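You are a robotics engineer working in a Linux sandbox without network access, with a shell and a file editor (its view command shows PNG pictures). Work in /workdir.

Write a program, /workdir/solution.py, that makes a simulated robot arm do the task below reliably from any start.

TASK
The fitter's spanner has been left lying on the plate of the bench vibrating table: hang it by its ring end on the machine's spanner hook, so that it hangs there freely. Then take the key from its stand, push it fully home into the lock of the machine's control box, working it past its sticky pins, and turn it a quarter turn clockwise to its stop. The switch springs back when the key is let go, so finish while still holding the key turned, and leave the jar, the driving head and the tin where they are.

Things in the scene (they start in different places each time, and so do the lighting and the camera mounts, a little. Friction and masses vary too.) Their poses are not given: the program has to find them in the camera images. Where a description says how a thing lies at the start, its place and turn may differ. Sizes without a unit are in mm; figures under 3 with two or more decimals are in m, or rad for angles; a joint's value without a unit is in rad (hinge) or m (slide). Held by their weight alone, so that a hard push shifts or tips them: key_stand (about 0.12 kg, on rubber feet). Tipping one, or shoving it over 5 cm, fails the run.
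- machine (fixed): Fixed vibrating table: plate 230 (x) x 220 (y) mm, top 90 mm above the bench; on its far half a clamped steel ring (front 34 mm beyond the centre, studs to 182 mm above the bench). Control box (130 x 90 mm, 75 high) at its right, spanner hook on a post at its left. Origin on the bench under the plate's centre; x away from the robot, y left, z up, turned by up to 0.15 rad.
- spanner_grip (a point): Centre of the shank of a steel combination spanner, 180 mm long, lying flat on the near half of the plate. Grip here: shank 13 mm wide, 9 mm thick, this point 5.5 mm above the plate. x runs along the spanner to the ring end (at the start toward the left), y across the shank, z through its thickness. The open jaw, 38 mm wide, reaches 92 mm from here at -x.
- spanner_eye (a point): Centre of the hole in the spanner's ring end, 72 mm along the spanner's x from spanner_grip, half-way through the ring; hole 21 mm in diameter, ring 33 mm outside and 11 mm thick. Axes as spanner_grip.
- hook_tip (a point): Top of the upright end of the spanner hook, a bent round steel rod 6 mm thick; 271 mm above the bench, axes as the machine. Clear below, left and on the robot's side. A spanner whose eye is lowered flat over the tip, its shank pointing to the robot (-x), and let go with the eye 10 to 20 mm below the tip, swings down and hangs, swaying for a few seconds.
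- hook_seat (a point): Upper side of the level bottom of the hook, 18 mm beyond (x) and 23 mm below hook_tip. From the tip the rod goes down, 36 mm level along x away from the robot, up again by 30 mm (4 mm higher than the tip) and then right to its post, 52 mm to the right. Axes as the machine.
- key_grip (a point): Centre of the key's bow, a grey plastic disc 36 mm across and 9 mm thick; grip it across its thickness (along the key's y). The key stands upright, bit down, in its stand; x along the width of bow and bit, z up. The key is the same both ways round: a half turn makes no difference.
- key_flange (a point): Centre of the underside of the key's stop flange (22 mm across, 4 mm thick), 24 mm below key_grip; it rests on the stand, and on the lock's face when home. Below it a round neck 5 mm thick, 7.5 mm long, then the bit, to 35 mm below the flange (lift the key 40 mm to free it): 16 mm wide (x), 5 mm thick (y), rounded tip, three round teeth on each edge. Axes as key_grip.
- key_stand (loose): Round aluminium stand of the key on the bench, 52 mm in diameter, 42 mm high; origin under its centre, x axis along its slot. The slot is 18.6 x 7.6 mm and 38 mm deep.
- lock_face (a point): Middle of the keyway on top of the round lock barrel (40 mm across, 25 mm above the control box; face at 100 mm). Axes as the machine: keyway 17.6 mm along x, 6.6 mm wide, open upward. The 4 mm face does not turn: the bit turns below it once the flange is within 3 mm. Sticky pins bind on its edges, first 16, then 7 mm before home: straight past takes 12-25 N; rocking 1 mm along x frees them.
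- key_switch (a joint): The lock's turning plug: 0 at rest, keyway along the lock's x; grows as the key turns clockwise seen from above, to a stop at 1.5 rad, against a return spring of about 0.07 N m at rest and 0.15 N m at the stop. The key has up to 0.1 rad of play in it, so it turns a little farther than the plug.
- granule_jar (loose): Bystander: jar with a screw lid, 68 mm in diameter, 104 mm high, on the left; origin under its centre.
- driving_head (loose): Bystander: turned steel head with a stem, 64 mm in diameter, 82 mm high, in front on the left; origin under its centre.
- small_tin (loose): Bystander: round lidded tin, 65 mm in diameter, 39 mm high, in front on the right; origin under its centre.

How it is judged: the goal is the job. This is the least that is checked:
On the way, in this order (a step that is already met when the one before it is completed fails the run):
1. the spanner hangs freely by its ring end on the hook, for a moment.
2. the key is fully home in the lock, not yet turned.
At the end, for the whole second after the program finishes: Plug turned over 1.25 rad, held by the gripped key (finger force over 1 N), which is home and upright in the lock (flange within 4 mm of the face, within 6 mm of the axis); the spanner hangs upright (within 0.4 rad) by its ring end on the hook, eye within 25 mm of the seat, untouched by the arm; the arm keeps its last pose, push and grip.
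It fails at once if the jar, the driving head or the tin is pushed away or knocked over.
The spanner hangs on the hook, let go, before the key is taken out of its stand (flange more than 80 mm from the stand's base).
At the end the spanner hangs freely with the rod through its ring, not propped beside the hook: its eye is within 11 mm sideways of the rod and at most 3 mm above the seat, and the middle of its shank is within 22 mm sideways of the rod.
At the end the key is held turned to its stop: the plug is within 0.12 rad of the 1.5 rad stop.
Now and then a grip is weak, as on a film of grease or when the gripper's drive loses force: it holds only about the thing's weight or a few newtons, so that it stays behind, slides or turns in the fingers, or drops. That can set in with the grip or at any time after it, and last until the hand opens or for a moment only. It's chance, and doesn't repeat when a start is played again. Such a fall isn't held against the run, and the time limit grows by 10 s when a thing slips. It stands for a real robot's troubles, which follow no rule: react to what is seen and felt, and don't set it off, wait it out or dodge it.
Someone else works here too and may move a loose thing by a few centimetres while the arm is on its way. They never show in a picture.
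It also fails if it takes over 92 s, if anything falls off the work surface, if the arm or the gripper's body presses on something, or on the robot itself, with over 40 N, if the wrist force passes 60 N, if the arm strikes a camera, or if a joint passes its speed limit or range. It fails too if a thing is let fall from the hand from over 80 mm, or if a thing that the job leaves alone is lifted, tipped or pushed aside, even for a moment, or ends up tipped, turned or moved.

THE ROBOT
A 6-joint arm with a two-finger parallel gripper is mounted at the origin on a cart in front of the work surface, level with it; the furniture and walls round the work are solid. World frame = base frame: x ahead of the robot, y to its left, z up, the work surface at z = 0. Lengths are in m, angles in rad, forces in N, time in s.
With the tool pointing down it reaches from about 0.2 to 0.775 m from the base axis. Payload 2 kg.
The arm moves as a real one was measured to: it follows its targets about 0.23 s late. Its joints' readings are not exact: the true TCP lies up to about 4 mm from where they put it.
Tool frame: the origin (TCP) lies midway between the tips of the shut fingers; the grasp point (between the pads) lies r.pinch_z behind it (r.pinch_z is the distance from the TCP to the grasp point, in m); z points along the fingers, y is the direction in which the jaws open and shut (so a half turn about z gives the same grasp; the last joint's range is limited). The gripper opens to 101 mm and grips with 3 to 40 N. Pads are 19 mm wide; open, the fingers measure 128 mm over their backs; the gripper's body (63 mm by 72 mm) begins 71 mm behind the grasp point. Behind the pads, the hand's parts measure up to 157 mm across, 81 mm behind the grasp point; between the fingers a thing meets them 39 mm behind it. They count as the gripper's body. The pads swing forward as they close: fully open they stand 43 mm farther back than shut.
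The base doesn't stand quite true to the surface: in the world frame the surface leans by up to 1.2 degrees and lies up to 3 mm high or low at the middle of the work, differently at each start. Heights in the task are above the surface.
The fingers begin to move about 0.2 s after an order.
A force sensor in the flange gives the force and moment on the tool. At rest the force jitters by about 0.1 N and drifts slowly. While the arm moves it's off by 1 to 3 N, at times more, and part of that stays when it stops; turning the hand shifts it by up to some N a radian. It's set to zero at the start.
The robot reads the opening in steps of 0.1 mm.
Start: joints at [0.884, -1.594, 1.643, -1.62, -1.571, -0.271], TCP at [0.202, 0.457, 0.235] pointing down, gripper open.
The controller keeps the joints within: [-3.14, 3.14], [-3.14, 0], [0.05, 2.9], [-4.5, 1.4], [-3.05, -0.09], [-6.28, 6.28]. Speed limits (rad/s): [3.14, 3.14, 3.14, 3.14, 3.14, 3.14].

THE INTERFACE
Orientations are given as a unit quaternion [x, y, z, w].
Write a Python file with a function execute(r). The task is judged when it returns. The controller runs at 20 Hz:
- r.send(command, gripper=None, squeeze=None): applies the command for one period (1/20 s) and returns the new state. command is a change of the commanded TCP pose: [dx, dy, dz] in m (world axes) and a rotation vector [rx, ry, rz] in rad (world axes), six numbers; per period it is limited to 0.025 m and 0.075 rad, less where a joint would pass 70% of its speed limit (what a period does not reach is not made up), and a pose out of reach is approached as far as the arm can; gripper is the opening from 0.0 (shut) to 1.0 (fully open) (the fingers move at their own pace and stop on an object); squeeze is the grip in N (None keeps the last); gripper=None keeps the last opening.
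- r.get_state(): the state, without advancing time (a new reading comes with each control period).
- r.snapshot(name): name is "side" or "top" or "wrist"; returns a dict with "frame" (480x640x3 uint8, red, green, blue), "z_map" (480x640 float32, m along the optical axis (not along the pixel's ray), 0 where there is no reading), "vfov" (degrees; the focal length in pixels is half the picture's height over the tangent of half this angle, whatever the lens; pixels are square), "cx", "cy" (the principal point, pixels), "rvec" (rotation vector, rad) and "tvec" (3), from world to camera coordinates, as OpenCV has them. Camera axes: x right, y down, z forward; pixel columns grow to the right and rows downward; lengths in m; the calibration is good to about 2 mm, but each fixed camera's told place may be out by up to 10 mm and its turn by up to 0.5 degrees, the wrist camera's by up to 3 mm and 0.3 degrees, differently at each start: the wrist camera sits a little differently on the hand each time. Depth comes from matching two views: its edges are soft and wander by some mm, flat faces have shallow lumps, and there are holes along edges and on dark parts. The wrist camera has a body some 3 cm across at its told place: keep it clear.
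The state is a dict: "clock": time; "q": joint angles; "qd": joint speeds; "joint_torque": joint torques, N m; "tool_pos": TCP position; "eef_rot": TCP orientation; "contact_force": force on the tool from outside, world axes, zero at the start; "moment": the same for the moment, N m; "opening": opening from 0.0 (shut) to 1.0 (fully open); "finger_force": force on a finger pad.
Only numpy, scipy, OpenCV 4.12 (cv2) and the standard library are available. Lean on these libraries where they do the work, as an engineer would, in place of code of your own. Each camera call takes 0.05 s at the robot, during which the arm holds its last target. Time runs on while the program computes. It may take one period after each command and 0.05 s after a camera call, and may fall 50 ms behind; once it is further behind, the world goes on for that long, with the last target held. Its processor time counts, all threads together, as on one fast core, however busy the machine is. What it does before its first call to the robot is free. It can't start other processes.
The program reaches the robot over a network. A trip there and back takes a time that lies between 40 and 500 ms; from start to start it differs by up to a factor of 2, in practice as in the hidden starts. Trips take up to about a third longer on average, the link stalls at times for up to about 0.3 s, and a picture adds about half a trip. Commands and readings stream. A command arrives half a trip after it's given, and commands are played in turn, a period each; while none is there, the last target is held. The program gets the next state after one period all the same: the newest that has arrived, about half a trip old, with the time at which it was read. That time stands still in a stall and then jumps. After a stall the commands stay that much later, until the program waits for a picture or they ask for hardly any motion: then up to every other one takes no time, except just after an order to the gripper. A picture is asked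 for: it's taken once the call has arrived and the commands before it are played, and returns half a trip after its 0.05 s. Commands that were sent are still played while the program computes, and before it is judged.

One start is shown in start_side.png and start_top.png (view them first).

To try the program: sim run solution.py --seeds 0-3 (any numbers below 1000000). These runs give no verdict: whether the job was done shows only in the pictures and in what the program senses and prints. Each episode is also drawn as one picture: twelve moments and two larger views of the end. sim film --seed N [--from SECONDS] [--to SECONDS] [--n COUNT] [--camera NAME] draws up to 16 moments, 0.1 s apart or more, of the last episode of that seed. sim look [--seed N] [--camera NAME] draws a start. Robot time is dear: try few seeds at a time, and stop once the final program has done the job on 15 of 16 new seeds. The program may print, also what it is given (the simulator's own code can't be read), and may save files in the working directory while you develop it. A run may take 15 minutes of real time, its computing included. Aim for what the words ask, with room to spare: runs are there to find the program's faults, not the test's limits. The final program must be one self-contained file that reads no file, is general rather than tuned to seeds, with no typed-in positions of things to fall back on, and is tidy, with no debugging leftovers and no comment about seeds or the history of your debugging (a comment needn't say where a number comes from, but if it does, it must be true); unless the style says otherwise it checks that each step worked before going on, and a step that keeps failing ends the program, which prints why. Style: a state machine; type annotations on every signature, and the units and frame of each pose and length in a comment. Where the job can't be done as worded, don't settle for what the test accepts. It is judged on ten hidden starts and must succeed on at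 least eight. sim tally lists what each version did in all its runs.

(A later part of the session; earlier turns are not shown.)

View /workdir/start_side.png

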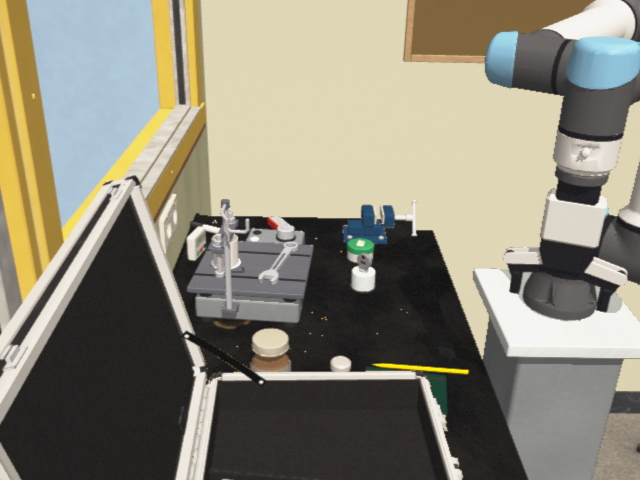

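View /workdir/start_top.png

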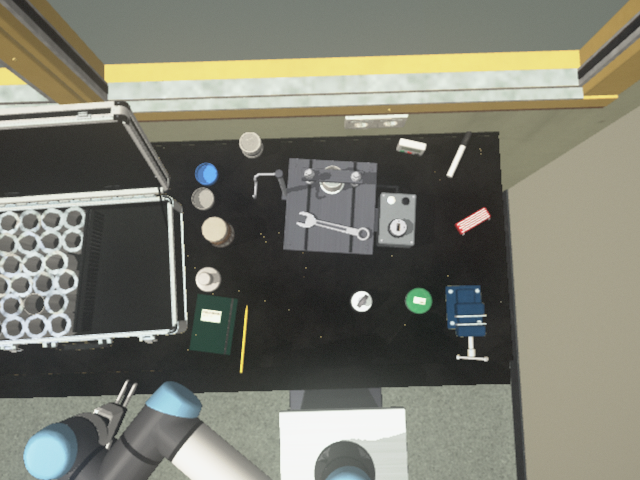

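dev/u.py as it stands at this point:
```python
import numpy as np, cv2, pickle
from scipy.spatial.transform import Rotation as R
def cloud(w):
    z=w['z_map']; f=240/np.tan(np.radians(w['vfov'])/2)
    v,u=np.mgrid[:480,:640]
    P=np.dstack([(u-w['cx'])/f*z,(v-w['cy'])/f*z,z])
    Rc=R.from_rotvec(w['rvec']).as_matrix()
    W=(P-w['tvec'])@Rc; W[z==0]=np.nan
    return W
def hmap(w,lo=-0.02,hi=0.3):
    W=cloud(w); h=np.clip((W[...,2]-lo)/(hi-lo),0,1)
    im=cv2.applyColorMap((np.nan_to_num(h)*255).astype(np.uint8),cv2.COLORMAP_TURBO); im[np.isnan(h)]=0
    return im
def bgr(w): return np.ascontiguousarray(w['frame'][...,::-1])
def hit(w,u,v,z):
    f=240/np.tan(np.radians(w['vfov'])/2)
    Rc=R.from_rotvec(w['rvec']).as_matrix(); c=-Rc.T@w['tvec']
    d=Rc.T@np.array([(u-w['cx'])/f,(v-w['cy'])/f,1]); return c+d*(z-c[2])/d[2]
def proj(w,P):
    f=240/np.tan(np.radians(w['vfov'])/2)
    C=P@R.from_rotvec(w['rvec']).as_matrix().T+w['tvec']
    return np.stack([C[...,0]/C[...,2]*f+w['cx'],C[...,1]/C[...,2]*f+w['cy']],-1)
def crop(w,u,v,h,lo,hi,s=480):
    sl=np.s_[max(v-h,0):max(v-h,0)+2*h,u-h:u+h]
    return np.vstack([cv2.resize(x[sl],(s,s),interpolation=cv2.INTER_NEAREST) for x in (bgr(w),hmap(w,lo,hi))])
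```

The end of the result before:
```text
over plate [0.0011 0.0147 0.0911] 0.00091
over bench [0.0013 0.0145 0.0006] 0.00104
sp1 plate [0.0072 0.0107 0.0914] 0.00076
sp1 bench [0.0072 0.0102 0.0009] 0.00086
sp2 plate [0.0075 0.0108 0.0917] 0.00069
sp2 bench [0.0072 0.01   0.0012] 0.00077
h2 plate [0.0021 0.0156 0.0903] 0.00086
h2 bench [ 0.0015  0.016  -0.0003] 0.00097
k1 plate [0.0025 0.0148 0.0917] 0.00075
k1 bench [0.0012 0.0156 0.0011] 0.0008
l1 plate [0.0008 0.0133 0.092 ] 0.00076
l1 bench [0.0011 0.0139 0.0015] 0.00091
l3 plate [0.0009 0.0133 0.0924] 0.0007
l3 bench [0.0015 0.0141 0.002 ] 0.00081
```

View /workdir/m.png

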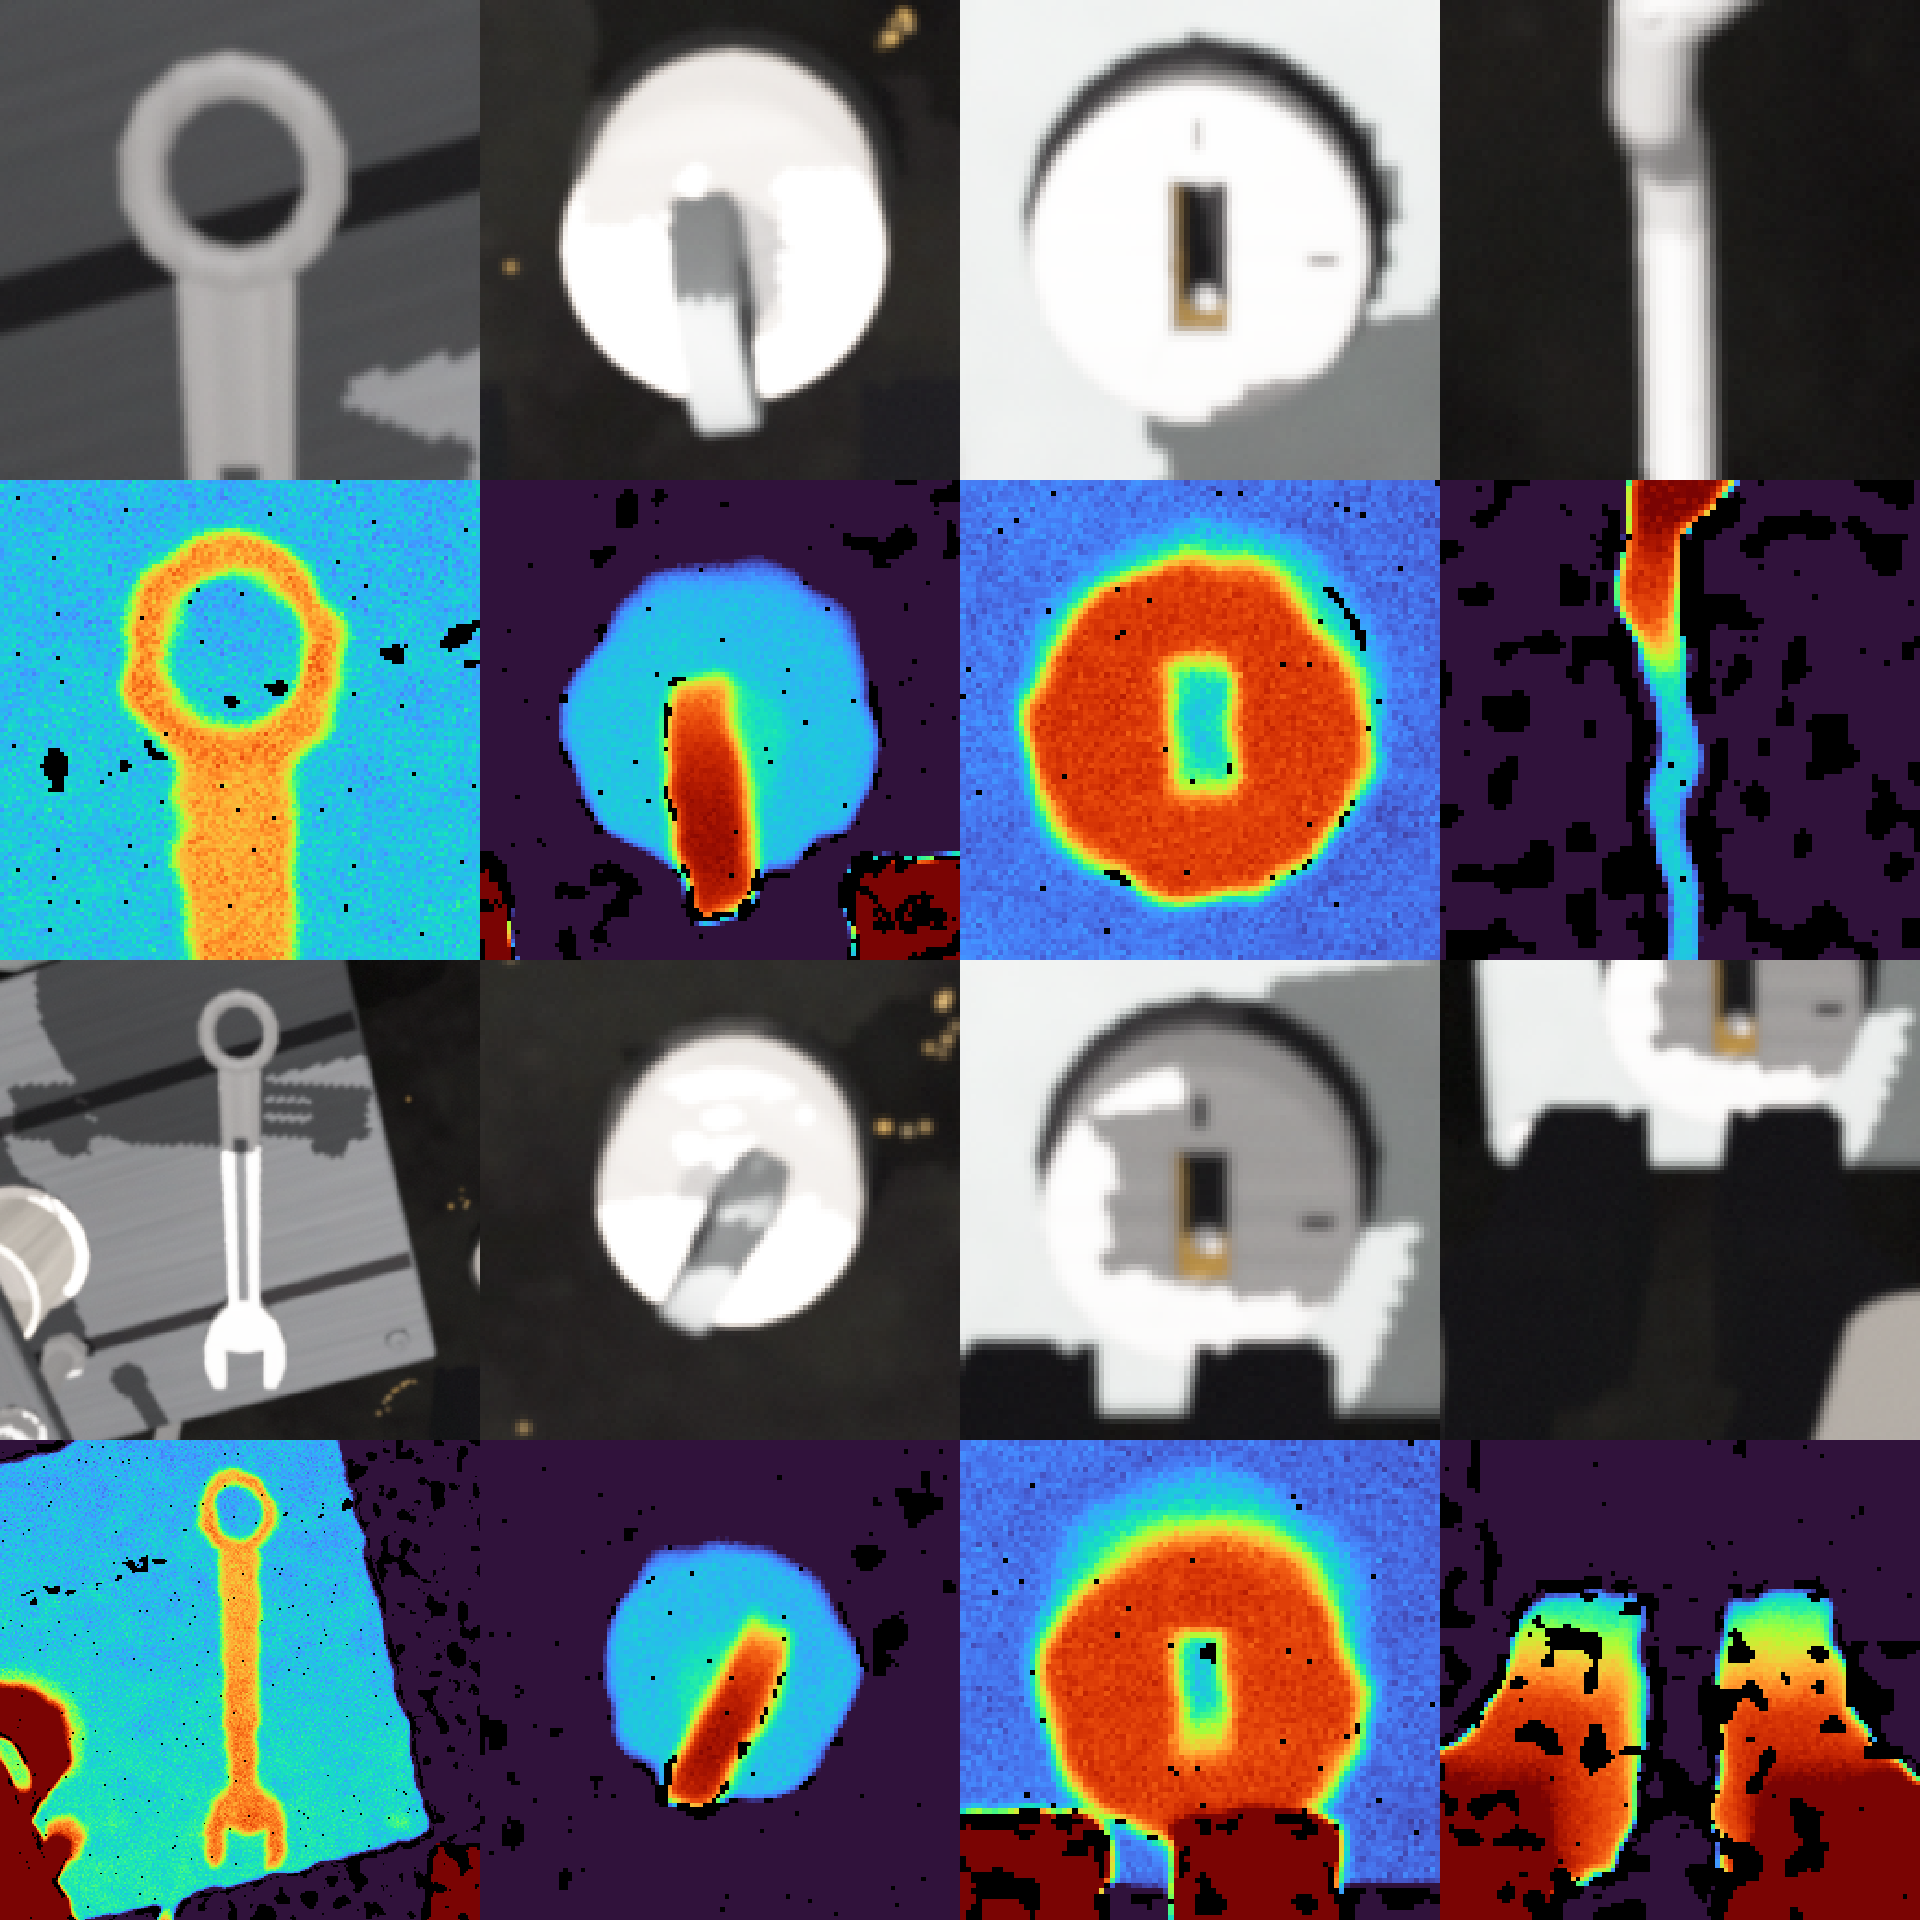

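```bash
cd /workdir; cat > dev/f.py <<'E'
import sys; sys.path.insert(0,'dev')
from u import *
d=pickle.load(open('data/c1.pkl','rb'))
def tool(w):
    W=cloud(w).reshape(-1,3); W=W[np.isfinite(W[:,0])]
    return (W-w['s']['tool_pos'])@R.from_quat(w['s']['eef_rot']).as_matrix()
ims=[]
for k in ['over','sp2','h2','l3']:
    T=tool(d[k])*1000; T=T[(T[:,2]<8)&(abs(T[:,0])<45)]
    a=np.zeros((600,900,3),np.uint8)
    c=cv2.applyColorMap(np.clip((T[:,0]-0)/25*255,0,255).astype(np.uint8),cv2.COLORMAP_TURBO)[:,0]
    for p,cc in zip(T,c): cv2.circle(a,(int(450+p[1]*5),int(550+p[2]*5)),1,cc.tolist(),-1)
    for y in range(-80,81,10): cv2.line(a,(450+y*5,545),(450+y*5,555),(255,255,255))
    for z in range(0,101,10): cv2.line(a,(445,550-z*5),(455,550-z*5),(255,255,255))
    ims.append(a)
    print(k,d[k]['s']['opening'])
    for z0 in range(-70,0,5):
        m=(T[:,2]>z0)&(T[:,2]<z0+5)
        if m.sum()>20: print(z0,m.sum(),np.round(np.percentile(T[m,0],[50,75,90]),1),np.round(np.percentile(T[m,1],[1,99]),1))
cv2.imwrite('m.png',np.vstack([np.hstack(ims[:2]),np.hstack(ims[2:])]))
E
python3 dev/f.py
```

View /workdir/m.png

```text
over 1.0003174603174603
-70 894 [6.4 7.7 8.2] [-69.7  84.8]
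-65 817 [6.1 7.8 8.3] [-73.5  74.6]
-60 859 [4.9 7.7 8.2] [-63.6  70.5]
-55 875 [5.4 7.3 8. ] [-72.9  67.3]
-50 522 [5.2 7.  7.9] [-77.8  90.5]
-45 133 [0.  4.2 5.3] [-98.8  84. ]
-40 82 [-1.   2.4  3.5] [-84.2  90.2]
-35 40 [-7.8 -1.3 -0.1] [-105.    80.4]
-30 33 [-8.8 -3.7 -1.9] [-79.9  78.3]
-25 28 [-20.5  -6.8  -5.6] [-81.7  68.9]
sp2 0.39958333333333335
-70 1477 [7.2 7.9 8.2] [-43.2  46.2]
-65 1317 [6.9 7.7 8.1] [-46.8  47.9]
-60 1085 [6.8 7.6 8.1] [-48.   49.4]
-55 775 [3.6 6.5 7.4] [-48.8  50.2]
-50 536 [3.6 4.2 4.7] [-58.4  52. ]
-45 596 [3.7 4.1 4.5] [-57.3  52.9]
-40 952 [4.4 6.2 7.3] [-49.1  46. ]
-35 552 [ 6.5  7.7 21.2] [-111.7   52.7]
-30 634 [ 7.7 26.  29.7] [-114.8   48. ]
-25 1207 [24.5 31.1 34.2] [-116.6   33.3]
-20 769 [19.6 31.1 35.9] [-119.8   34.5]
-15 8373 [-3.6 12.8 34.9] [-122.3  -18.8]
-10 1548 [ 5.7 26.  39.5] [-127.    30.1]
-5 579 [ 4.5 24.6 38.5] [-132.8   31.8]
h2 0.13047619047619047
-70 1179 [7.4 7.9 8.2] [-33.   33.4]
-65 1054 [7.4 7.9 8.2] [-34.9  33.3]
-60 911 [7.2 7.8 8. ] [-38.1  34.3]
-55 705 [7.1 7.6 7.8] [-36.3  35.3]
-50 498 [4.1 6.4 7.2] [-42.6  35.1]
-45 381 [3.7 4.3 4.8] [-43.5  35.1]
-40 552 [3.8 4.2 4.6] [-38.3  33.9]
-35 819 [4.5 6.7 7.7] [-30.1  28.6]
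-30 398 [6.3 7.7 8.2] [-43.8  37.7]
-25 317 [6.9 8.1 8.5] [-35.6  29. ]
-20 255 [7.4 8.1 8.3] [-22.5  33.4]
-15 217 [7.2 7.8 8.2] [-36.9  36.2]
-10 157 [6.6 7.5 7.9] [-44.5  40.9]
-5 74 [4.6 6.1 6.6] [-36.2  30.7]
l3 0.08970238095238095
-70 1171 [7.3 7.9 8.2] [-30.3  32.1]
-65 1023 [7.4 7.9 8.3] [-31.6  32.3]
-60 938 [7.5 7.9 8.2] [-31.2  33.1]
-55 752 [7.2 7.7 8.1] [-32.9  33.7]
-50 491 [4.1 6.7 7.4] [-35.7  35.1]
-45 405 [3.8 4.3 5.1] [-41.2  35.6]
-40 511 [3.7 4.2 4.5] [-35.7  32.9]
-35 844 [4.1 6.7 7.7] [-22.5  25.6]
-30 473 [6.7 7.7 8.3] [-24.6  36.2]
-25 327 [7.4 8.  8.4] [-38.4  28.9]
-20 254 [7.3 7.9 8.3] [-35.8  36.7]
-15 254 [7.2 7.9 8.3] [-37.8  31.6]
-10 167 [6.9 7.7 8.4] [-42.5  24.2]
-5 88 [4.8 6.1 7. ] [-45.2  21.7]
```

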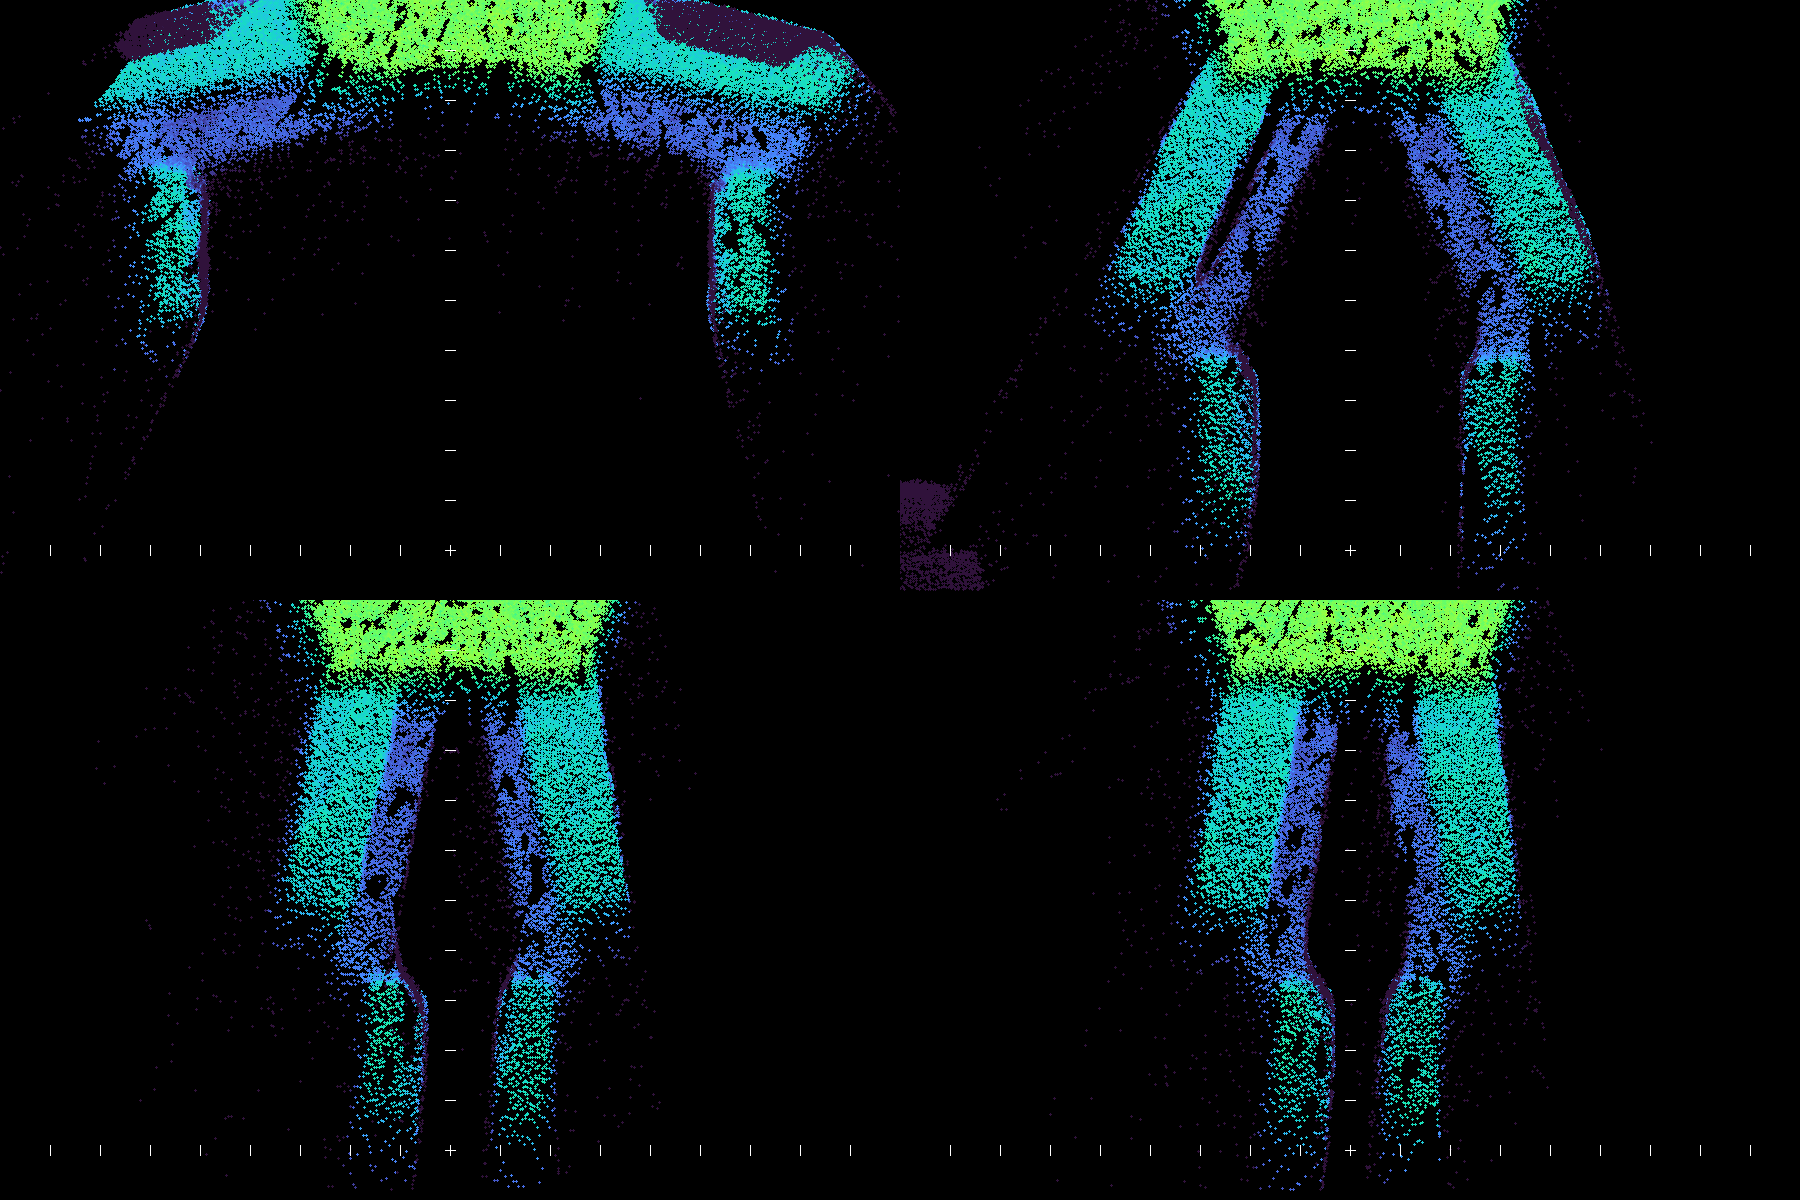

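```bash
cd /workdir; cat > dev/core.py <<'E'
from __future__ import annotations

from dataclasses import dataclass
from enum import Enum, auto
from typing import Any, Callable

import cv2
import numpy as np
from scipy import ndimage, optimize
from scipy.spatial.transform import Rotation

Array = np.ndarray
MM = 1e-3

PLATE_SIZE = (0.230, 0.220)
PLATE_TOP = 0.090
EYE_AHEAD = 0.072
HOOK_TOP = 0.271
BOW_RADIUS, BOW_THICKNESS = 0.018, 0.009
STAND_TOP = 0.042
LOCK_TOP = 0.100
FULL_OPENING = 0.101
PAD_WIDTH = 0.019


class StepFailed(Exception):
    pass


@dataclass(frozen=True)
class Pose:
    """A frame in its parent frame: origin in m, axes as the columns of a rotation matrix."""

    pos: Array
    axes: Array

    def __matmul__(self, child: Pose) -> Pose:
        return Pose(self.pos + self.axes @ child.pos, self.axes @ child.axes)

    def inverse(self) -> Pose:
        return Pose(-self.axes.T @ self.pos, self.axes.T)

    def apply(self, points: Array) -> Array:
        return points @ self.axes.T + self.pos

    def shifted(self, offset: Array) -> Pose:
        return Pose(self.pos + offset, self.axes)

    @property
    def yaw(self) -> float:
        return float(np.arctan2(self.axes[1, 0], self.axes[0, 0]))


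def pose(x: float = 0.0, y: float = 0.0, z: float = 0.0, yaw: float = 0.0, pitch: float = 0.0, roll: float = 0.0) -> Pose:
    return Pose(np.array([x, y, z], float), Rotation.from_euler("ZYX", [yaw, pitch, roll]).as_matrix())

WORLD = pose()
DOWN = pose(roll=np.pi)

class View:
    def __init__(self, shot, shift=np.zeros(3)):
        self.colour = shot["frame"]
        self.focal = shot["frame"].shape[0] / 2 / np.tan(np.radians(shot["vfov"]) / 2)
        self.centre = np.array([shot["cx"], shot["cy"]])
        self.camera = Pose(np.asarray(shot["tvec"]), Rotation.from_rotvec(shot["rvec"]).as_matrix()).inverse().shifted(shift)
        rows, cols = np.nonzero(shot["z_map"])
        depth = shot["z_map"][rows, cols]
        self.cloud = np.column_stack([(cols - shot["cx"]) / self.focal * depth, (rows - shot["cy"]) / self.focal * depth, depth])

    def points(self, frame, low, high):
        points = (frame.inverse() @ self.camera).apply(self.cloud)
        keep = np.ones(len(points), bool)
        for axis in range(3):
            keep &= (points[:, axis] > low[axis]) & (points[:, axis] < high[axis])
        return points[keep]

    def sample(self, frame, points):
        seen = (self.camera.inverse() @ frame).apply(points)
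        pixels = (seen[..., :2] / seen[..., 2:] * self.focal + self.centre).astype(np.float32)
        return cv2.remap(self.colour, pixels, None, cv2.INTER_LINEAR).astype(np.float32)


class HeightMap:
    def __init__(self, view, frame, low, high, cell):
        points = view.points(frame, low, high)
        self.origin, self.cell = np.array(low[:2]), cell
        shape = np.ceil((np.array(high[:2]) - self.origin) / cell).astype(int) + 1
        index = ((points[:, :2] - self.origin) / cell).round().astype(int)
        z = np.full(shape, -np.inf, np.float32)
        np.maximum.at(z, (index[:, 0], index[:, 1]), points[:, 2].astype(np.float32))
        self.seen = np.isfinite(z)
        nearest = ndimage.distance_transform_edt(~self.seen, return_distances=False, return_indices=True)
        self.z = z[tuple(nearest)]

    def place(self, index):
        return self.origin + np.asarray(index) * self.cell

    def grid(self, reach):
        n = int(reach / self.cell)
        return np.mgrid[-n:n + 1, -n:n + 1] * self.cell

    def share(self, mask, footprint):
        return cv2.filter2D(mask.astype(np.float32), -1, (footprint / footprint.sum()).astype(np.float32), borderType=cv2.BORDER_CONSTANT)

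    def peak(self, score):
        index = np.unravel_index(np.argmax(score), score.shape)
        return self.place(index), float(score[index])


def fit_plane(points):
    design = np.column_stack([points[:, :2], np.ones(len(points))])
    keep = np.abs(points[:, 2] - np.median(points[:, 2])) < 0.008
    for _ in range(4):
        plane = np.linalg.lstsq(design[keep], points[keep, 2], rcond=None)[0]
        error = np.abs(design @ plane - points[:, 2])
        keep = error < max(4 * np.median(error[keep]), 0.5 * MM)
    normal = np.array([-plane[0], -plane[1], 1.0])
    tilt = Rotation.align_vectors([normal], [[0, 0, 1]])[0]
    return Pose(np.array([0, 0, plane[2]]), tilt.as_matrix())


def find_plate_roughly(view):
    heights = HeightMap(view, WORLD, (0.25, -0.5, -0.04), (0.95, 0.5, 0.3), 5 * MM)
    x, y = heights.grid(0.15)
    inside = (np.abs(x) < PLATE_SIZE[0] / 2) & (np.abs(y) < PLATE_SIZE[1] / 2)
    raised = heights.z - np.percentile(heights.z[heights.seen], 30)
    level = (raised > PLATE_TOP - 0.012) & (raised < 0.19)
    centre, score = heights.peak(heights.share(level, inside) - heights.share(level, ~inside))
    return centre, score


def find_machine(view, near):
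    frame = pose(*near, PLATE_TOP)
    frame = frame @ fit_plane(view.points(frame, (-0.09, -0.09, -0.015), (0.09, 0.09, 0.015))[::4])
    heights = HeightMap(view, frame, (-0.18, -0.18, -0.11), (0.18, 0.18, 0.012), 1.5 * MM)
    level = ndimage.binary_closing(heights.seen & (heights.z > -4 * MM), iterations=2) 
    labels, count = ndimage.label(ndimage.binary_opening(level, np.ones((9, 9))))
    cells = np.argwhere(labels == 1 + np.argmax(np.bincount(labels.ravel())[1:]))
    centre, size, angle = cv2.minAreaRect(heights.place(cells).astype(np.float32))
    yaw = np.radians((angle + 45) % 90 - 45)
    print(size)
    return frame @ pose(*centre, -PLATE_TOP, yaw)


def pad_offset(view, tool, opening):
    half = opening / 2
    pads = view.points(tool, (-0.015, -half - 0.015, -0.070), (0.016, half + 0.015, -0.052))
    dx = np.median(pads[(np.abs(pads[:, 1]) > half + 0.003) & (pads[:,0]>0.004), 0])
    for _ in range(2):
        inner = pads[np.abs(pads[:, 0] - dx + PAD_WIDTH / 2) < 0.006]
        inner = inner[np.abs(np.abs(inner[:, 1]) - half) < 0.005, 1]
        dy = (np.median(inner[inner > 0]) + np.median(inner[inner < 0])) / 2
        front = pads[(np.abs(np.abs(pads[:, 1] - dy) - half - 0.006) < 0.003) & (np.abs(pads[:, 0] - dx) < 0.002)]
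        dx = np.median(front[:, 0])
    print(len(inner),len(front),np.median(inner[inner > 0]) - np.median(inner[inner < 0]))
    return np.array([PAD_WIDTH / 2 - dx, -dy, 0])


def spanner_outline(x, y, margin):
    eye = np.hypot(x - EYE_AHEAD, y)
    ring = (eye < 0.0165 + margin) & (eye > 0.0105 - margin)
    shank = (np.abs(x) < 0.058 + margin) & (np.abs(y) < 0.0065 + margin)
    jaw = (np.hypot(x + 0.074, y) < 0.019 + margin) & ((x > -0.073 - margin) | (np.abs(y) > 0.009 - margin))
    return ring | shank | jaw


def find_spanner(view, frame, reach, yaws):
    heights = HeightMap(view, frame, (-reach, -reach, -0.11), (reach, reach, 0.03), 2 * MM)
    ground = cv2.morphologyEx(cv2.medianBlur(heights.z, 3), cv2.MORPH_OPEN, np.ones((15, 15), np.uint8))
    raised = (heights.z - ground > 5 * MM) & (heights.z - ground < 0.03)
    x, y = heights.grid(0.1)
    best = (-1,)
    for yaw in yaws:
        along, across = x * np.cos(yaw) + y * np.sin(yaw), y * np.cos(yaw) - x * np.sin(yaw)
        body = spanner_outline(along, across, 0)
        halo = spanner_outline(along, across, 8 * MM) & ~spanner_outline(along, across, 3 * MM)
        score = cv2.filter2D(raised.astype(np.float32), -1, (body / body.sum() - halo / halo.sum()).astype(np.float32))
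        centre, s = heights.peak(score)
        if s > best[0]: best = (s, centre, yaw)
    print(best)
    s, centre, yaw = best
    i = tuple(((centre - heights.origin) / heights.cell).round().astype(int))
    found = frame @ pose(*centre, heights.z[i], yaw)
    for _ in range(2):
        top = view.points(found, (-0.05, -0.016, -0.004), (0.05, 0.016, 0.01))
        slope, side = np.polyfit(top[:, 0], top[:, 1], 1)
        found = found @ pose(0, side, np.median(top[:, 2]), np.arctan(slope))
    return found @ pose(z=-0.0045)


def find_stand(view, machine):
    heights = HeightMap(view, machine, (-0.40, -0.35, -0.02), (0.0, 0.35, 0.12), 2 * MM)
    r = np.hypot(*heights.grid(0.04))
    score = (heights.share(np.abs(heights.z - STAND_TOP) < 6 * MM, (r > 0.012) & (r < 0.023))
             + heights.share(heights.z < 0.02, (r > 0.029) & (r < 0.034))
             + heights.share(np.abs(heights.z - 0.082) < 8 * MM, r < 0.004))
    centre, s = heights.peak(score)
    print(centre, s)
    return machine @ pose(*centre)


def bow_distance(points):
    rim = np.hypot(points[:, 0], points[:, 2]) - BOW_RADIUS
    face = np.abs(points[:, 1]) - BOW_THICKNESS / 2
    return np.hypot(np.maximum(rim, 0), np.maximum(face, 0)) + np.minimum(np.maximum(rim, face), 0)


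def find_key(view, stand):
    bow = view.points(stand, (-0.026, -0.026, 0.072), (0.026, 0.026, 0.092))
    axis = np.linalg.eigh(np.cov(bow[:, :2].T))[1][:, 1]
    start = [*bow[:, :2].mean(axis=0), 0.066, np.arctan2(axis[1], axis[0])]
    fit = optimize.least_squares(lambda p: bow_distance(pose(*p).inverse().apply(bow)), start, loss="soft_l1", f_scale=0.5 * MM, x_scale=[1, 1, 1, 50])
    print(len(bow), np.round(start,4), np.round(fit.x,4), np.median(np.abs(fit.fun)), fit.nfev)
    return stand @ pose(*fit.x)


def find_lock(view, machine):
    heights = HeightMap(view, machine, (-0.15, -0.26, 0.0), (0.12, -0.11, 0.115), 1 * MM)
    r = np.hypot(*heights.grid(0.028))
    face = np.abs(heights.z - LOCK_TOP) < 6 * MM
    centre, s = heights.peak(heights.share(face, (r > 0.011) & (r < 0.020)) - heights.share(face, (r > 0.020) & (r < 0.027)))
    lock = machine @ pose(*centre, LOCK_TOP)
    top = view.points(lock, (-0.016, -0.016, -0.006), (0.016, 0.016, 0.006))
    lock = lock @ pose(z=np.median(top[np.abs(top[:, 1]) > 0.006, 2]))
    step = 0.1 * MM
    x, y = np.mgrid[-140:141, -80:81] * step
    blue = np.log(view.sample(lock, np.dstack([x, y, 0 * x]))[..., 2] + 30)
    dx, dy = np.gradient(ndimage.gaussian_filter(blue, 2))
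    ends = ndimage.uniform_filter1d(dx, 50, axis=1); sides = ndimage.uniform_filter1d(dy, 150, axis=0)
    score = (np.roll(ends, -88, 0) - np.roll(ends, 88, 0) + np.roll(sides, -33, 1) - np.roll(sides, 33, 1))
    score[(np.abs(x) > 0.002) | (np.abs(y) > 0.002)] = -1
    i = np.unravel_index(np.argmax(score), score.shape)
    print(s, centre, x[i], y[i], score[i])
    global DBG; DBG = blue
    return lock @ pose(x[i], y[i])


def find_hook(view, machine):
    rod = view.points(machine, (-0.12, 0.135, HOOK_TOP - 0.03), (0.12, 0.26, HOOK_TOP + 0.012))
    return rod
E
cat > dev/t1.py <<'E'
import sys,time; sys.path.insert(0,'dev')
from core import *
import core,pickle
np.set_printoptions(precision=4,suppress=True)
d=pickle.load(open('data/c1.pkl','rb'))
def tool(w): return Pose(w['s']['tool_pos'],Rotation.from_quat(w['s']['eef_rot']).as_matrix())
c,s=find_plate_roughly(View(d['top'])); print(c,s)
for k in ['over','sp1','k1']: sh=pad_offset(View(d[k]),tool(d[k]),.101); print(sh)
V=lambda k: View(d[k],tool(d[k]).axes@sh)
m=find_machine(V('over'),c); print(m.pos,m.yaw)
m2=find_machine(V('sp1'),c); print(m2.pos,m2.yaw)
m=m2
t=time.time(); sp=find_spanner(V('over'),m@pose(z=.09),.3,np.arange(0,6.28,.07)); print(time.time()-t,sp.pos,sp.yaw)
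for k in ['sp1','sp2']:
    s2=find_spanner(V(k),m@pose(z=.09),.18,sp.yaw-m.yaw+np.arange(-.2,.2,.04)); print(s2.pos,s2.yaw)
for k in ['over','h1','h3','k1','k2','sp2']:
    st=find_stand(V(k),m); ky=find_key(V(k),st); print(k,ky.pos,ky.yaw)
ims=[]
for k in ['over','l1','l2','l3']:
    l=find_lock(V(k),m); print(k,l.pos); ims.append(core.DBG)
a=np.hstack(ims); cv2.imwrite('m.png',cv2.resize((a-a.min())/(a.max()-a.min())*255,None,fx=2,fy=2))
for k in ['h1','h2']:
    rod=find_hook(V(k),m); o=np.argsort(rod[:,0]); print(k,len(rod)); print(rod[o[:200:10]])
E
python3 dev/t1.py
```

View /workdir/m.png

```text
[ 0.665 -0.005] 0.871701180934906
1041 860 0.10146195609271291
[ 0.0016 -0.0016  0.    ]
1006 1070 0.10139509510475178
[ 0.0015 -0.0014  0.    ]
1044 881 0.10145190439892951
[ 0.0016 -0.0015  0.    ]
(0.22144591808319092, 0.18383431434631348)
[0.6351 0.0026 0.0012] -0.1340982178400632
(0.22092436254024506, 0.22891926765441895)
[ 0.6598 -0.0025  0.0017] -0.13436039328026753
(0.9551295638084412, array([-0.048,  0.006]), np.float64(4.41))
0.408825159072876 [0.6133 0.0084 0.0964] -1.998804798221574
(0.937782347202301, array([-0.044,  0.006]), np.float64(-1.8644444049413065))
[0.6158 0.0085 0.0966] -2.0030529743448904
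(0.8870036602020264, array([-0.046,  0.004]), np.float64(-1.8644444049413065))
[0.6142 0.0065 0.0971] -2.0019740348114565
[-0.186  0.112] 2.4541397094726562
144 [ 0.0025 -0.0029  0.066   2.7126] [-0.0003 -0.0013  0.0653  2.8723] 0.0007750109406467671 10
over [0.4895 0.1314 0.0672] 2.7379139663322256
[-0.188  0.112] 2.4074676036834717
232 [ 0.005  -0.0002  0.066   2.5462] [ 0.0036 -0.0007  0.0651  2.5301] 0.0006191095175164234 7
h1 [0.4915 0.1318 0.0669] 2.3958065808283058
[-0.188  0.112] 2.580763101577759
286 [0.0049 0.     0.066  2.5304] [ 0.0034 -0.0007  0.0661  2.4725] 0.0006699329947609176 6
h3 [0.4913 0.1318 0.0679] 2.338225774130282
[-0.188  0.112] 2.604707717895508
417 [ 0.0067 -0.0024  0.066   2.6401] [ 0.0033 -0.0017  0.0673  2.6126] 0.000515998034485609 11
k1 [0.491  0.1308 0.0692] 2.4782431770906963
[-0.18   0.108] 2.319399356842041
702 [-0.0011  0.0008  0.066   2.5998] [-0.0039  0.0034  0.0678  2.5457] 0.0004497657736074398 9
k2 [0.492  0.1318 0.0696] 2.41138190056083
[-0.18  0.11] 2.3636364936828613
523 [-0.     -0.0022  0.066   2.6092] [-0.0023  0.0013  0.0659  2.5928] 0.00044314291020401946 8
sp2 [0.4936 0.1315 0.0678] 2.45851288359869
0.8613432049751282 [-0.048 -0.167] 0.0004 -0.0011 0.08941551
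over [ 0.5894 -0.1638  0.0985]
0.9008499383926392 [-0.048 -0.168] -0.0001 -0.0012000000000000001 0.145954
l1 [ 0.5887 -0.1648  0.0993]
0.8014219999313354 [-0.049 -0.168] 0.0013000000000000002 -0.001 0.1381005
l2 [ 0.5891 -0.1647  0.0998]
0.9365373253822327 [-0.048 -0.168] 0.0004 -0.001 0.18809442
l3 [ 0.5892 -0.1647  0.0999]
h1 388
[[-0.0203  0.1682  0.2574]
 [-0.0198  0.1672  0.2636]
 [-0.0194  0.1688  0.2692]
 [-0.019   0.1682  0.2705]
 [-0.0186  0.1681  0.2708]
 [-0.0183  0.1668  0.2678]
 [-0.018   0.1702  0.2698]
 [-0.0175  0.1672  0.2689]
 [-0.0172  0.1681  0.2702]
 [-0.0165  0.1678  0.268 ]
 [-0.0158  0.167   0.2566]
 [-0.0149  0.1682  0.2613]
 [-0.0132  0.1679  0.2505]
 [-0.012   0.1698  0.248 ]
 [-0.0109  0.1687  0.2473]
 [-0.0099  0.1707  0.2428]
 [-0.0091  0.1676  0.2451]
 [-0.0084  0.168   0.2469]
 [-0.0076  0.1685  0.2481]
 [-0.0069  0.1699  0.2432]]
h2 1646
[[-0.1192  0.1794  0.2825]
 [-0.1104  0.1773  0.2663]
 [-0.1054  0.1983  0.2652]
 [-0.1002  0.1762  0.277 ]
 [-0.0975  0.1621  0.252 ]
 [-0.0952  0.1825  0.2551]
 [-0.0928  0.1928  0.2767]
 [-0.0918  0.1604  0.2633]
 [-0.09    0.1819  0.267 ]
 [-0.0876  0.1783  0.2725]
 [-0.0856  0.188   0.2797]
 [-0.0845  0.1814  0.2809]
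 [-0.0836  0.156   0.2808]
 [-0.0201  0.1711  0.257 ]
 [-0.0193  0.1666  0.2545]
 [-0.0187  0.168   0.2703]
 [-0.0184  0.1671  0.269 ]
 [-0.0179  0.1666  0.2684]
 [-0.0175  0.1662  0.259 ]
 [-0.0172  0.1663  0.2656]]
[ WARN:0@1.324] global loadsave.cpp:1063 imwrite_ Unsupported depth image for selected encoder is fallbacked to CV_8U.
```

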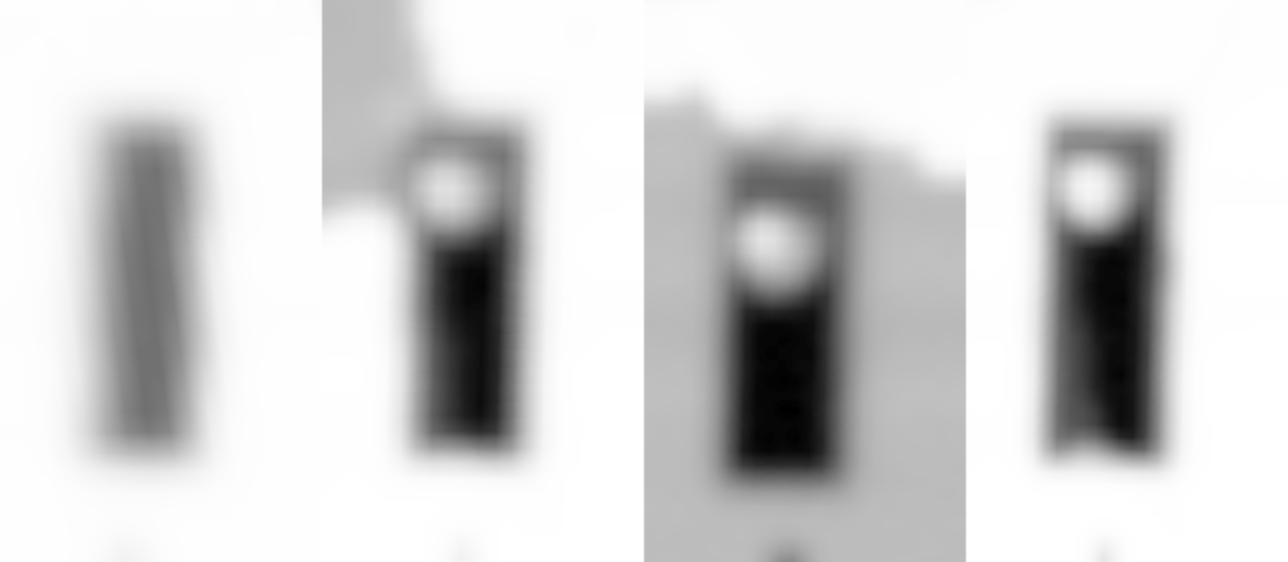

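```bash
cd /workdir; cat > dev/exp1.py <<'E'
exec(open('/workdir/dev/core.py').read())
import pickle
np.set_printoptions(precision=4,suppress=True,linewidth=200)
class Arm:
    def __init__(s,r):
        s.r=r; s.state=r.get_state(); s.target=s.tool; s.log=[]; s.out={}; s.shift=np.zeros(3); s.tag=''
    @property
    def tool(s): return Pose(s.state['tool_pos'],Rotation.from_quat(s.state['eef_rot']).as_matrix())
    def step(s,t,g=None,sq=None):
        s.state=s.r.send([*(t.pos-s.target.pos),*Rotation.from_matrix(t.axes@s.target.axes.T).as_rotvec()],gripper=g,squeeze=sq); s.target=t
        s.log.append((s.tag,t.pos,t.yaw,s.state))
    def wait(s,n,g=None,sq=None):
        for i in range(n): s.step(s.target,g,sq)
    def move(s,goal,v=0.3,w=1.1,g=None,wait=15,guard=None,lin=False):
        a=s.target; rv=Rotation.from_matrix(goal.axes@a.axes.T).as_rotvec(); d=goal.pos-a.pos
        n=int(max(np.linalg.norm(d)/v,np.linalg.norm(rv)/w,0.25)*20*(1 if lin else 1.5))+1
        f0=s.state['contact_force']
        for t in np.linspace(0,1,n+1)[1:]:
            k=t if lin else 3*t*t-2*t**3
            s.step(Pose(a.pos+k*d,Rotation.from_rotvec(rv*k).as_matrix()@a.axes),g)
            if guard and (s.state['contact_force']-f0)[2]>guard: print('guard'); return True
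        s.wait(wait)
    def look(s,n):
        w=s.r.snapshot('wrist'); s.state=s.r.get_state(); w['s']=s.state; s.out[n]=w
        return View(w,s.tool.axes@s.shift)
def run(a):
    c,_=find_plate_roughly(View(a.r.snapshot('top')))
    a.move(pose(c[0]-0.03,c[1],0.33)@DOWN)
    v=a.look('over'); a.shift=pad_offset(v,a.tool,.101); v=View(a.out['over'],a.tool.axes@a.shift)
    m=find_machine(v,c); print(m.pos,m.yaw); a.out['m']=(m.pos,m.axes); a.out['shift']=a.shift
    sp=find_spanner(v,m@pose(z=.09),.18,np.arange(0,6.28,.07))
    a.move(sp@pose(z=.09)@DOWN,g=0.3)
    sp=find_spanner(a.look('sp'),m@pose(z=.09),.18,sp.yaw-m.yaw+np.arange(-.2,.2,.04)); print('sp',sp.pos)
    a.move(sp@pose(z=.004)@DOWN,v=0.15)
    a.tag='touch'; a.move(sp@pose(z=-.012)@DOWN,v=0.004,lin=True,guard=3); a.wait(15)
    a.move(a.target.shifted([0,0,0.0045]))
    a.tag='grip'; a.wait(25,g=0,sq=40)
    a.tag='lift'; a.move(a.target.shifted([0,0,0.10])); a.look('sp_held')
    a.tag='carry'; a.move(m@pose(-0.092,0.135,0.305)@DOWN); v=a.look('hook')
    rod=v.points(m,(-0.05,0.14,0.262),(0.0,0.2,0.278)); tip=np.median(rod,axis=0); print('tip',tip,len(rod))
    a.move(m@pose(tip[0]-0.072,tip[1],0.285-0.002)@DOWN); a.look('hook2')
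    a.tag='thread'; a.move(m@pose(tip[0]-0.072,tip[1],0.271-0.014-0.003)@DOWN,v=0.04); a.look('hook3')
    a.tag='release'; a.wait(20,g=0.5)
    a.move(a.target.shifted([0,0,0.04])); v=a.look('hung'); a.out['side']=a.r.snapshot('side')
    ky=find_key(v,find_stand(v,m))
    if np.cos(ky.yaw-m.yaw)<0: ky=ky@pose(yaw=np.pi)
    a.move(ky@pose(-0.03,0,0.05)@DOWN,g=0.3); v=a.look('key')
    ky=find_key(v,find_stand(v,m))
    if np.cos(ky.yaw-m.yaw)<0: ky=ky@pose(yaw=np.pi)
    a.move(ky@pose(0,0,0.03)@DOWN,wait=0)
    a.tag='keydown'; a.move(ky@pose(0,0,-0.016)@DOWN,v=0.1); a.look('key_open')
    a.tag='keygrip'; a.wait(25,g=0,sq=40); a.look('key_shut')
    a.tag='keylift'; a.move(a.target.shifted(m.axes[:,2]*0.12),v=0.15); a.look('key_held')
    a.move(m@pose(-0.075,-0.168,0.16)@DOWN); v=a.look('lock'); lk=find_lock(v,m); print('lock',lk.pos)
    a.move(lk@pose(z=0.043+0.005)@DOWN); a.look('lock2')
    a.tag='insert'
    if a.move(lk@pose(z=0.008+0.02)@DOWN,v=0.005,lin=True,guard=5,wait=0): a.wait(10); a.look('blocked'); return
    f0=a.state['contact_force']; a.tag='rock'
    for i in range(140):
        a.step(lk@pose(0.001*np.sin(i*2*np.pi/16),0,0.028-i*0.0002)@DOWN)
        if a.state['contact_force'][2]-f0[2]>18: break
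    a.wait(10); h=(lk.inverse()@a.target).pos[2]; print('h',h); a.look('home')
    if h>0.01: return
    a.move(lk@pose(z=h+0.0015)@DOWN)
    a.tag='turn'; a.move(lk@pose(z=h+0.0015,yaw=-1.4)@DOWN,w=0.8); m0=a.state['moment'][2]
    for i in range(60):
        a.step(lk@pose(z=h+0.0015,yaw=-1.4-i*0.005)@DOWN)
        if abs(a.state['moment'][2]-m0)>0.2: break
    a.wait(15); a.look('turned')
def execute(r):
    a=Arm(r)
    try: run(a)
    finally:
        a.out['log']=a.log; pickle.dump(a.out,open('/workdir/data/e1.pkl','wb'))
E
sed -i '1d' dev/core.py; sed -i 's/def __matmul__(self, child: Pose) -> Pose/def __matmul__(self, child)/; s/def inverse(self) -> Pose/def inverse(self)/; s/def shifted(self, offset: Array) -> Pose/def shifted(self, offset)/' dev/core.py
sim run dev/exp1.py --seeds 0
```

```text
seed 0: ran (62.41 s, 0.39 s of it while the program computed)
  peaks (forces smoothed over 0.04 s; joint_speed as a share of its limit): {'wrist_N': 32.88, 'joint_speed': 0.35}
  printed:
    1021 939 0.10132766205014465
    (0.22061733901500702, 0.22782981395721436)
    [ 0.6583 -0.0013  0.0007] -0.14188380027181638
    (0.9356913566589355, array([-0.046,  0.006]), np.float64(4.41))
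    (0.8436761498451233, array([-0.044,  0.004]), np.float64(-1.8573384934444332))
    sp [0.6146 0.0076 0.0969]
    guard
    tip [-0.0195  0.1666  0.2685] 105
    [-0.172  0.11 ] 1.8719336986541748
    59 [-0.0014 -0.0026  0.066   1.6757] [-0.0062  0.0069  0.0822  1.7378] 0.0009027270332529038 17
    [-0.182  0.11 ] 2.6404221057891846
    757 [ 0.0004 -0.0027  0.066   2.6602] [-0.0004 -0.0009  0.0664  2.6099] 0.00045506483388351934 6
    0.8754863739013672 [-0.046 -0.17 ] 0.0001 -0.0001 0.18189266
    lock [ 0.5888 -0.1648  0.0998]
    h 0.00399999999999999
seed 0 drawn, picture: /workdir/pics/film_3_0.png
1 run
```

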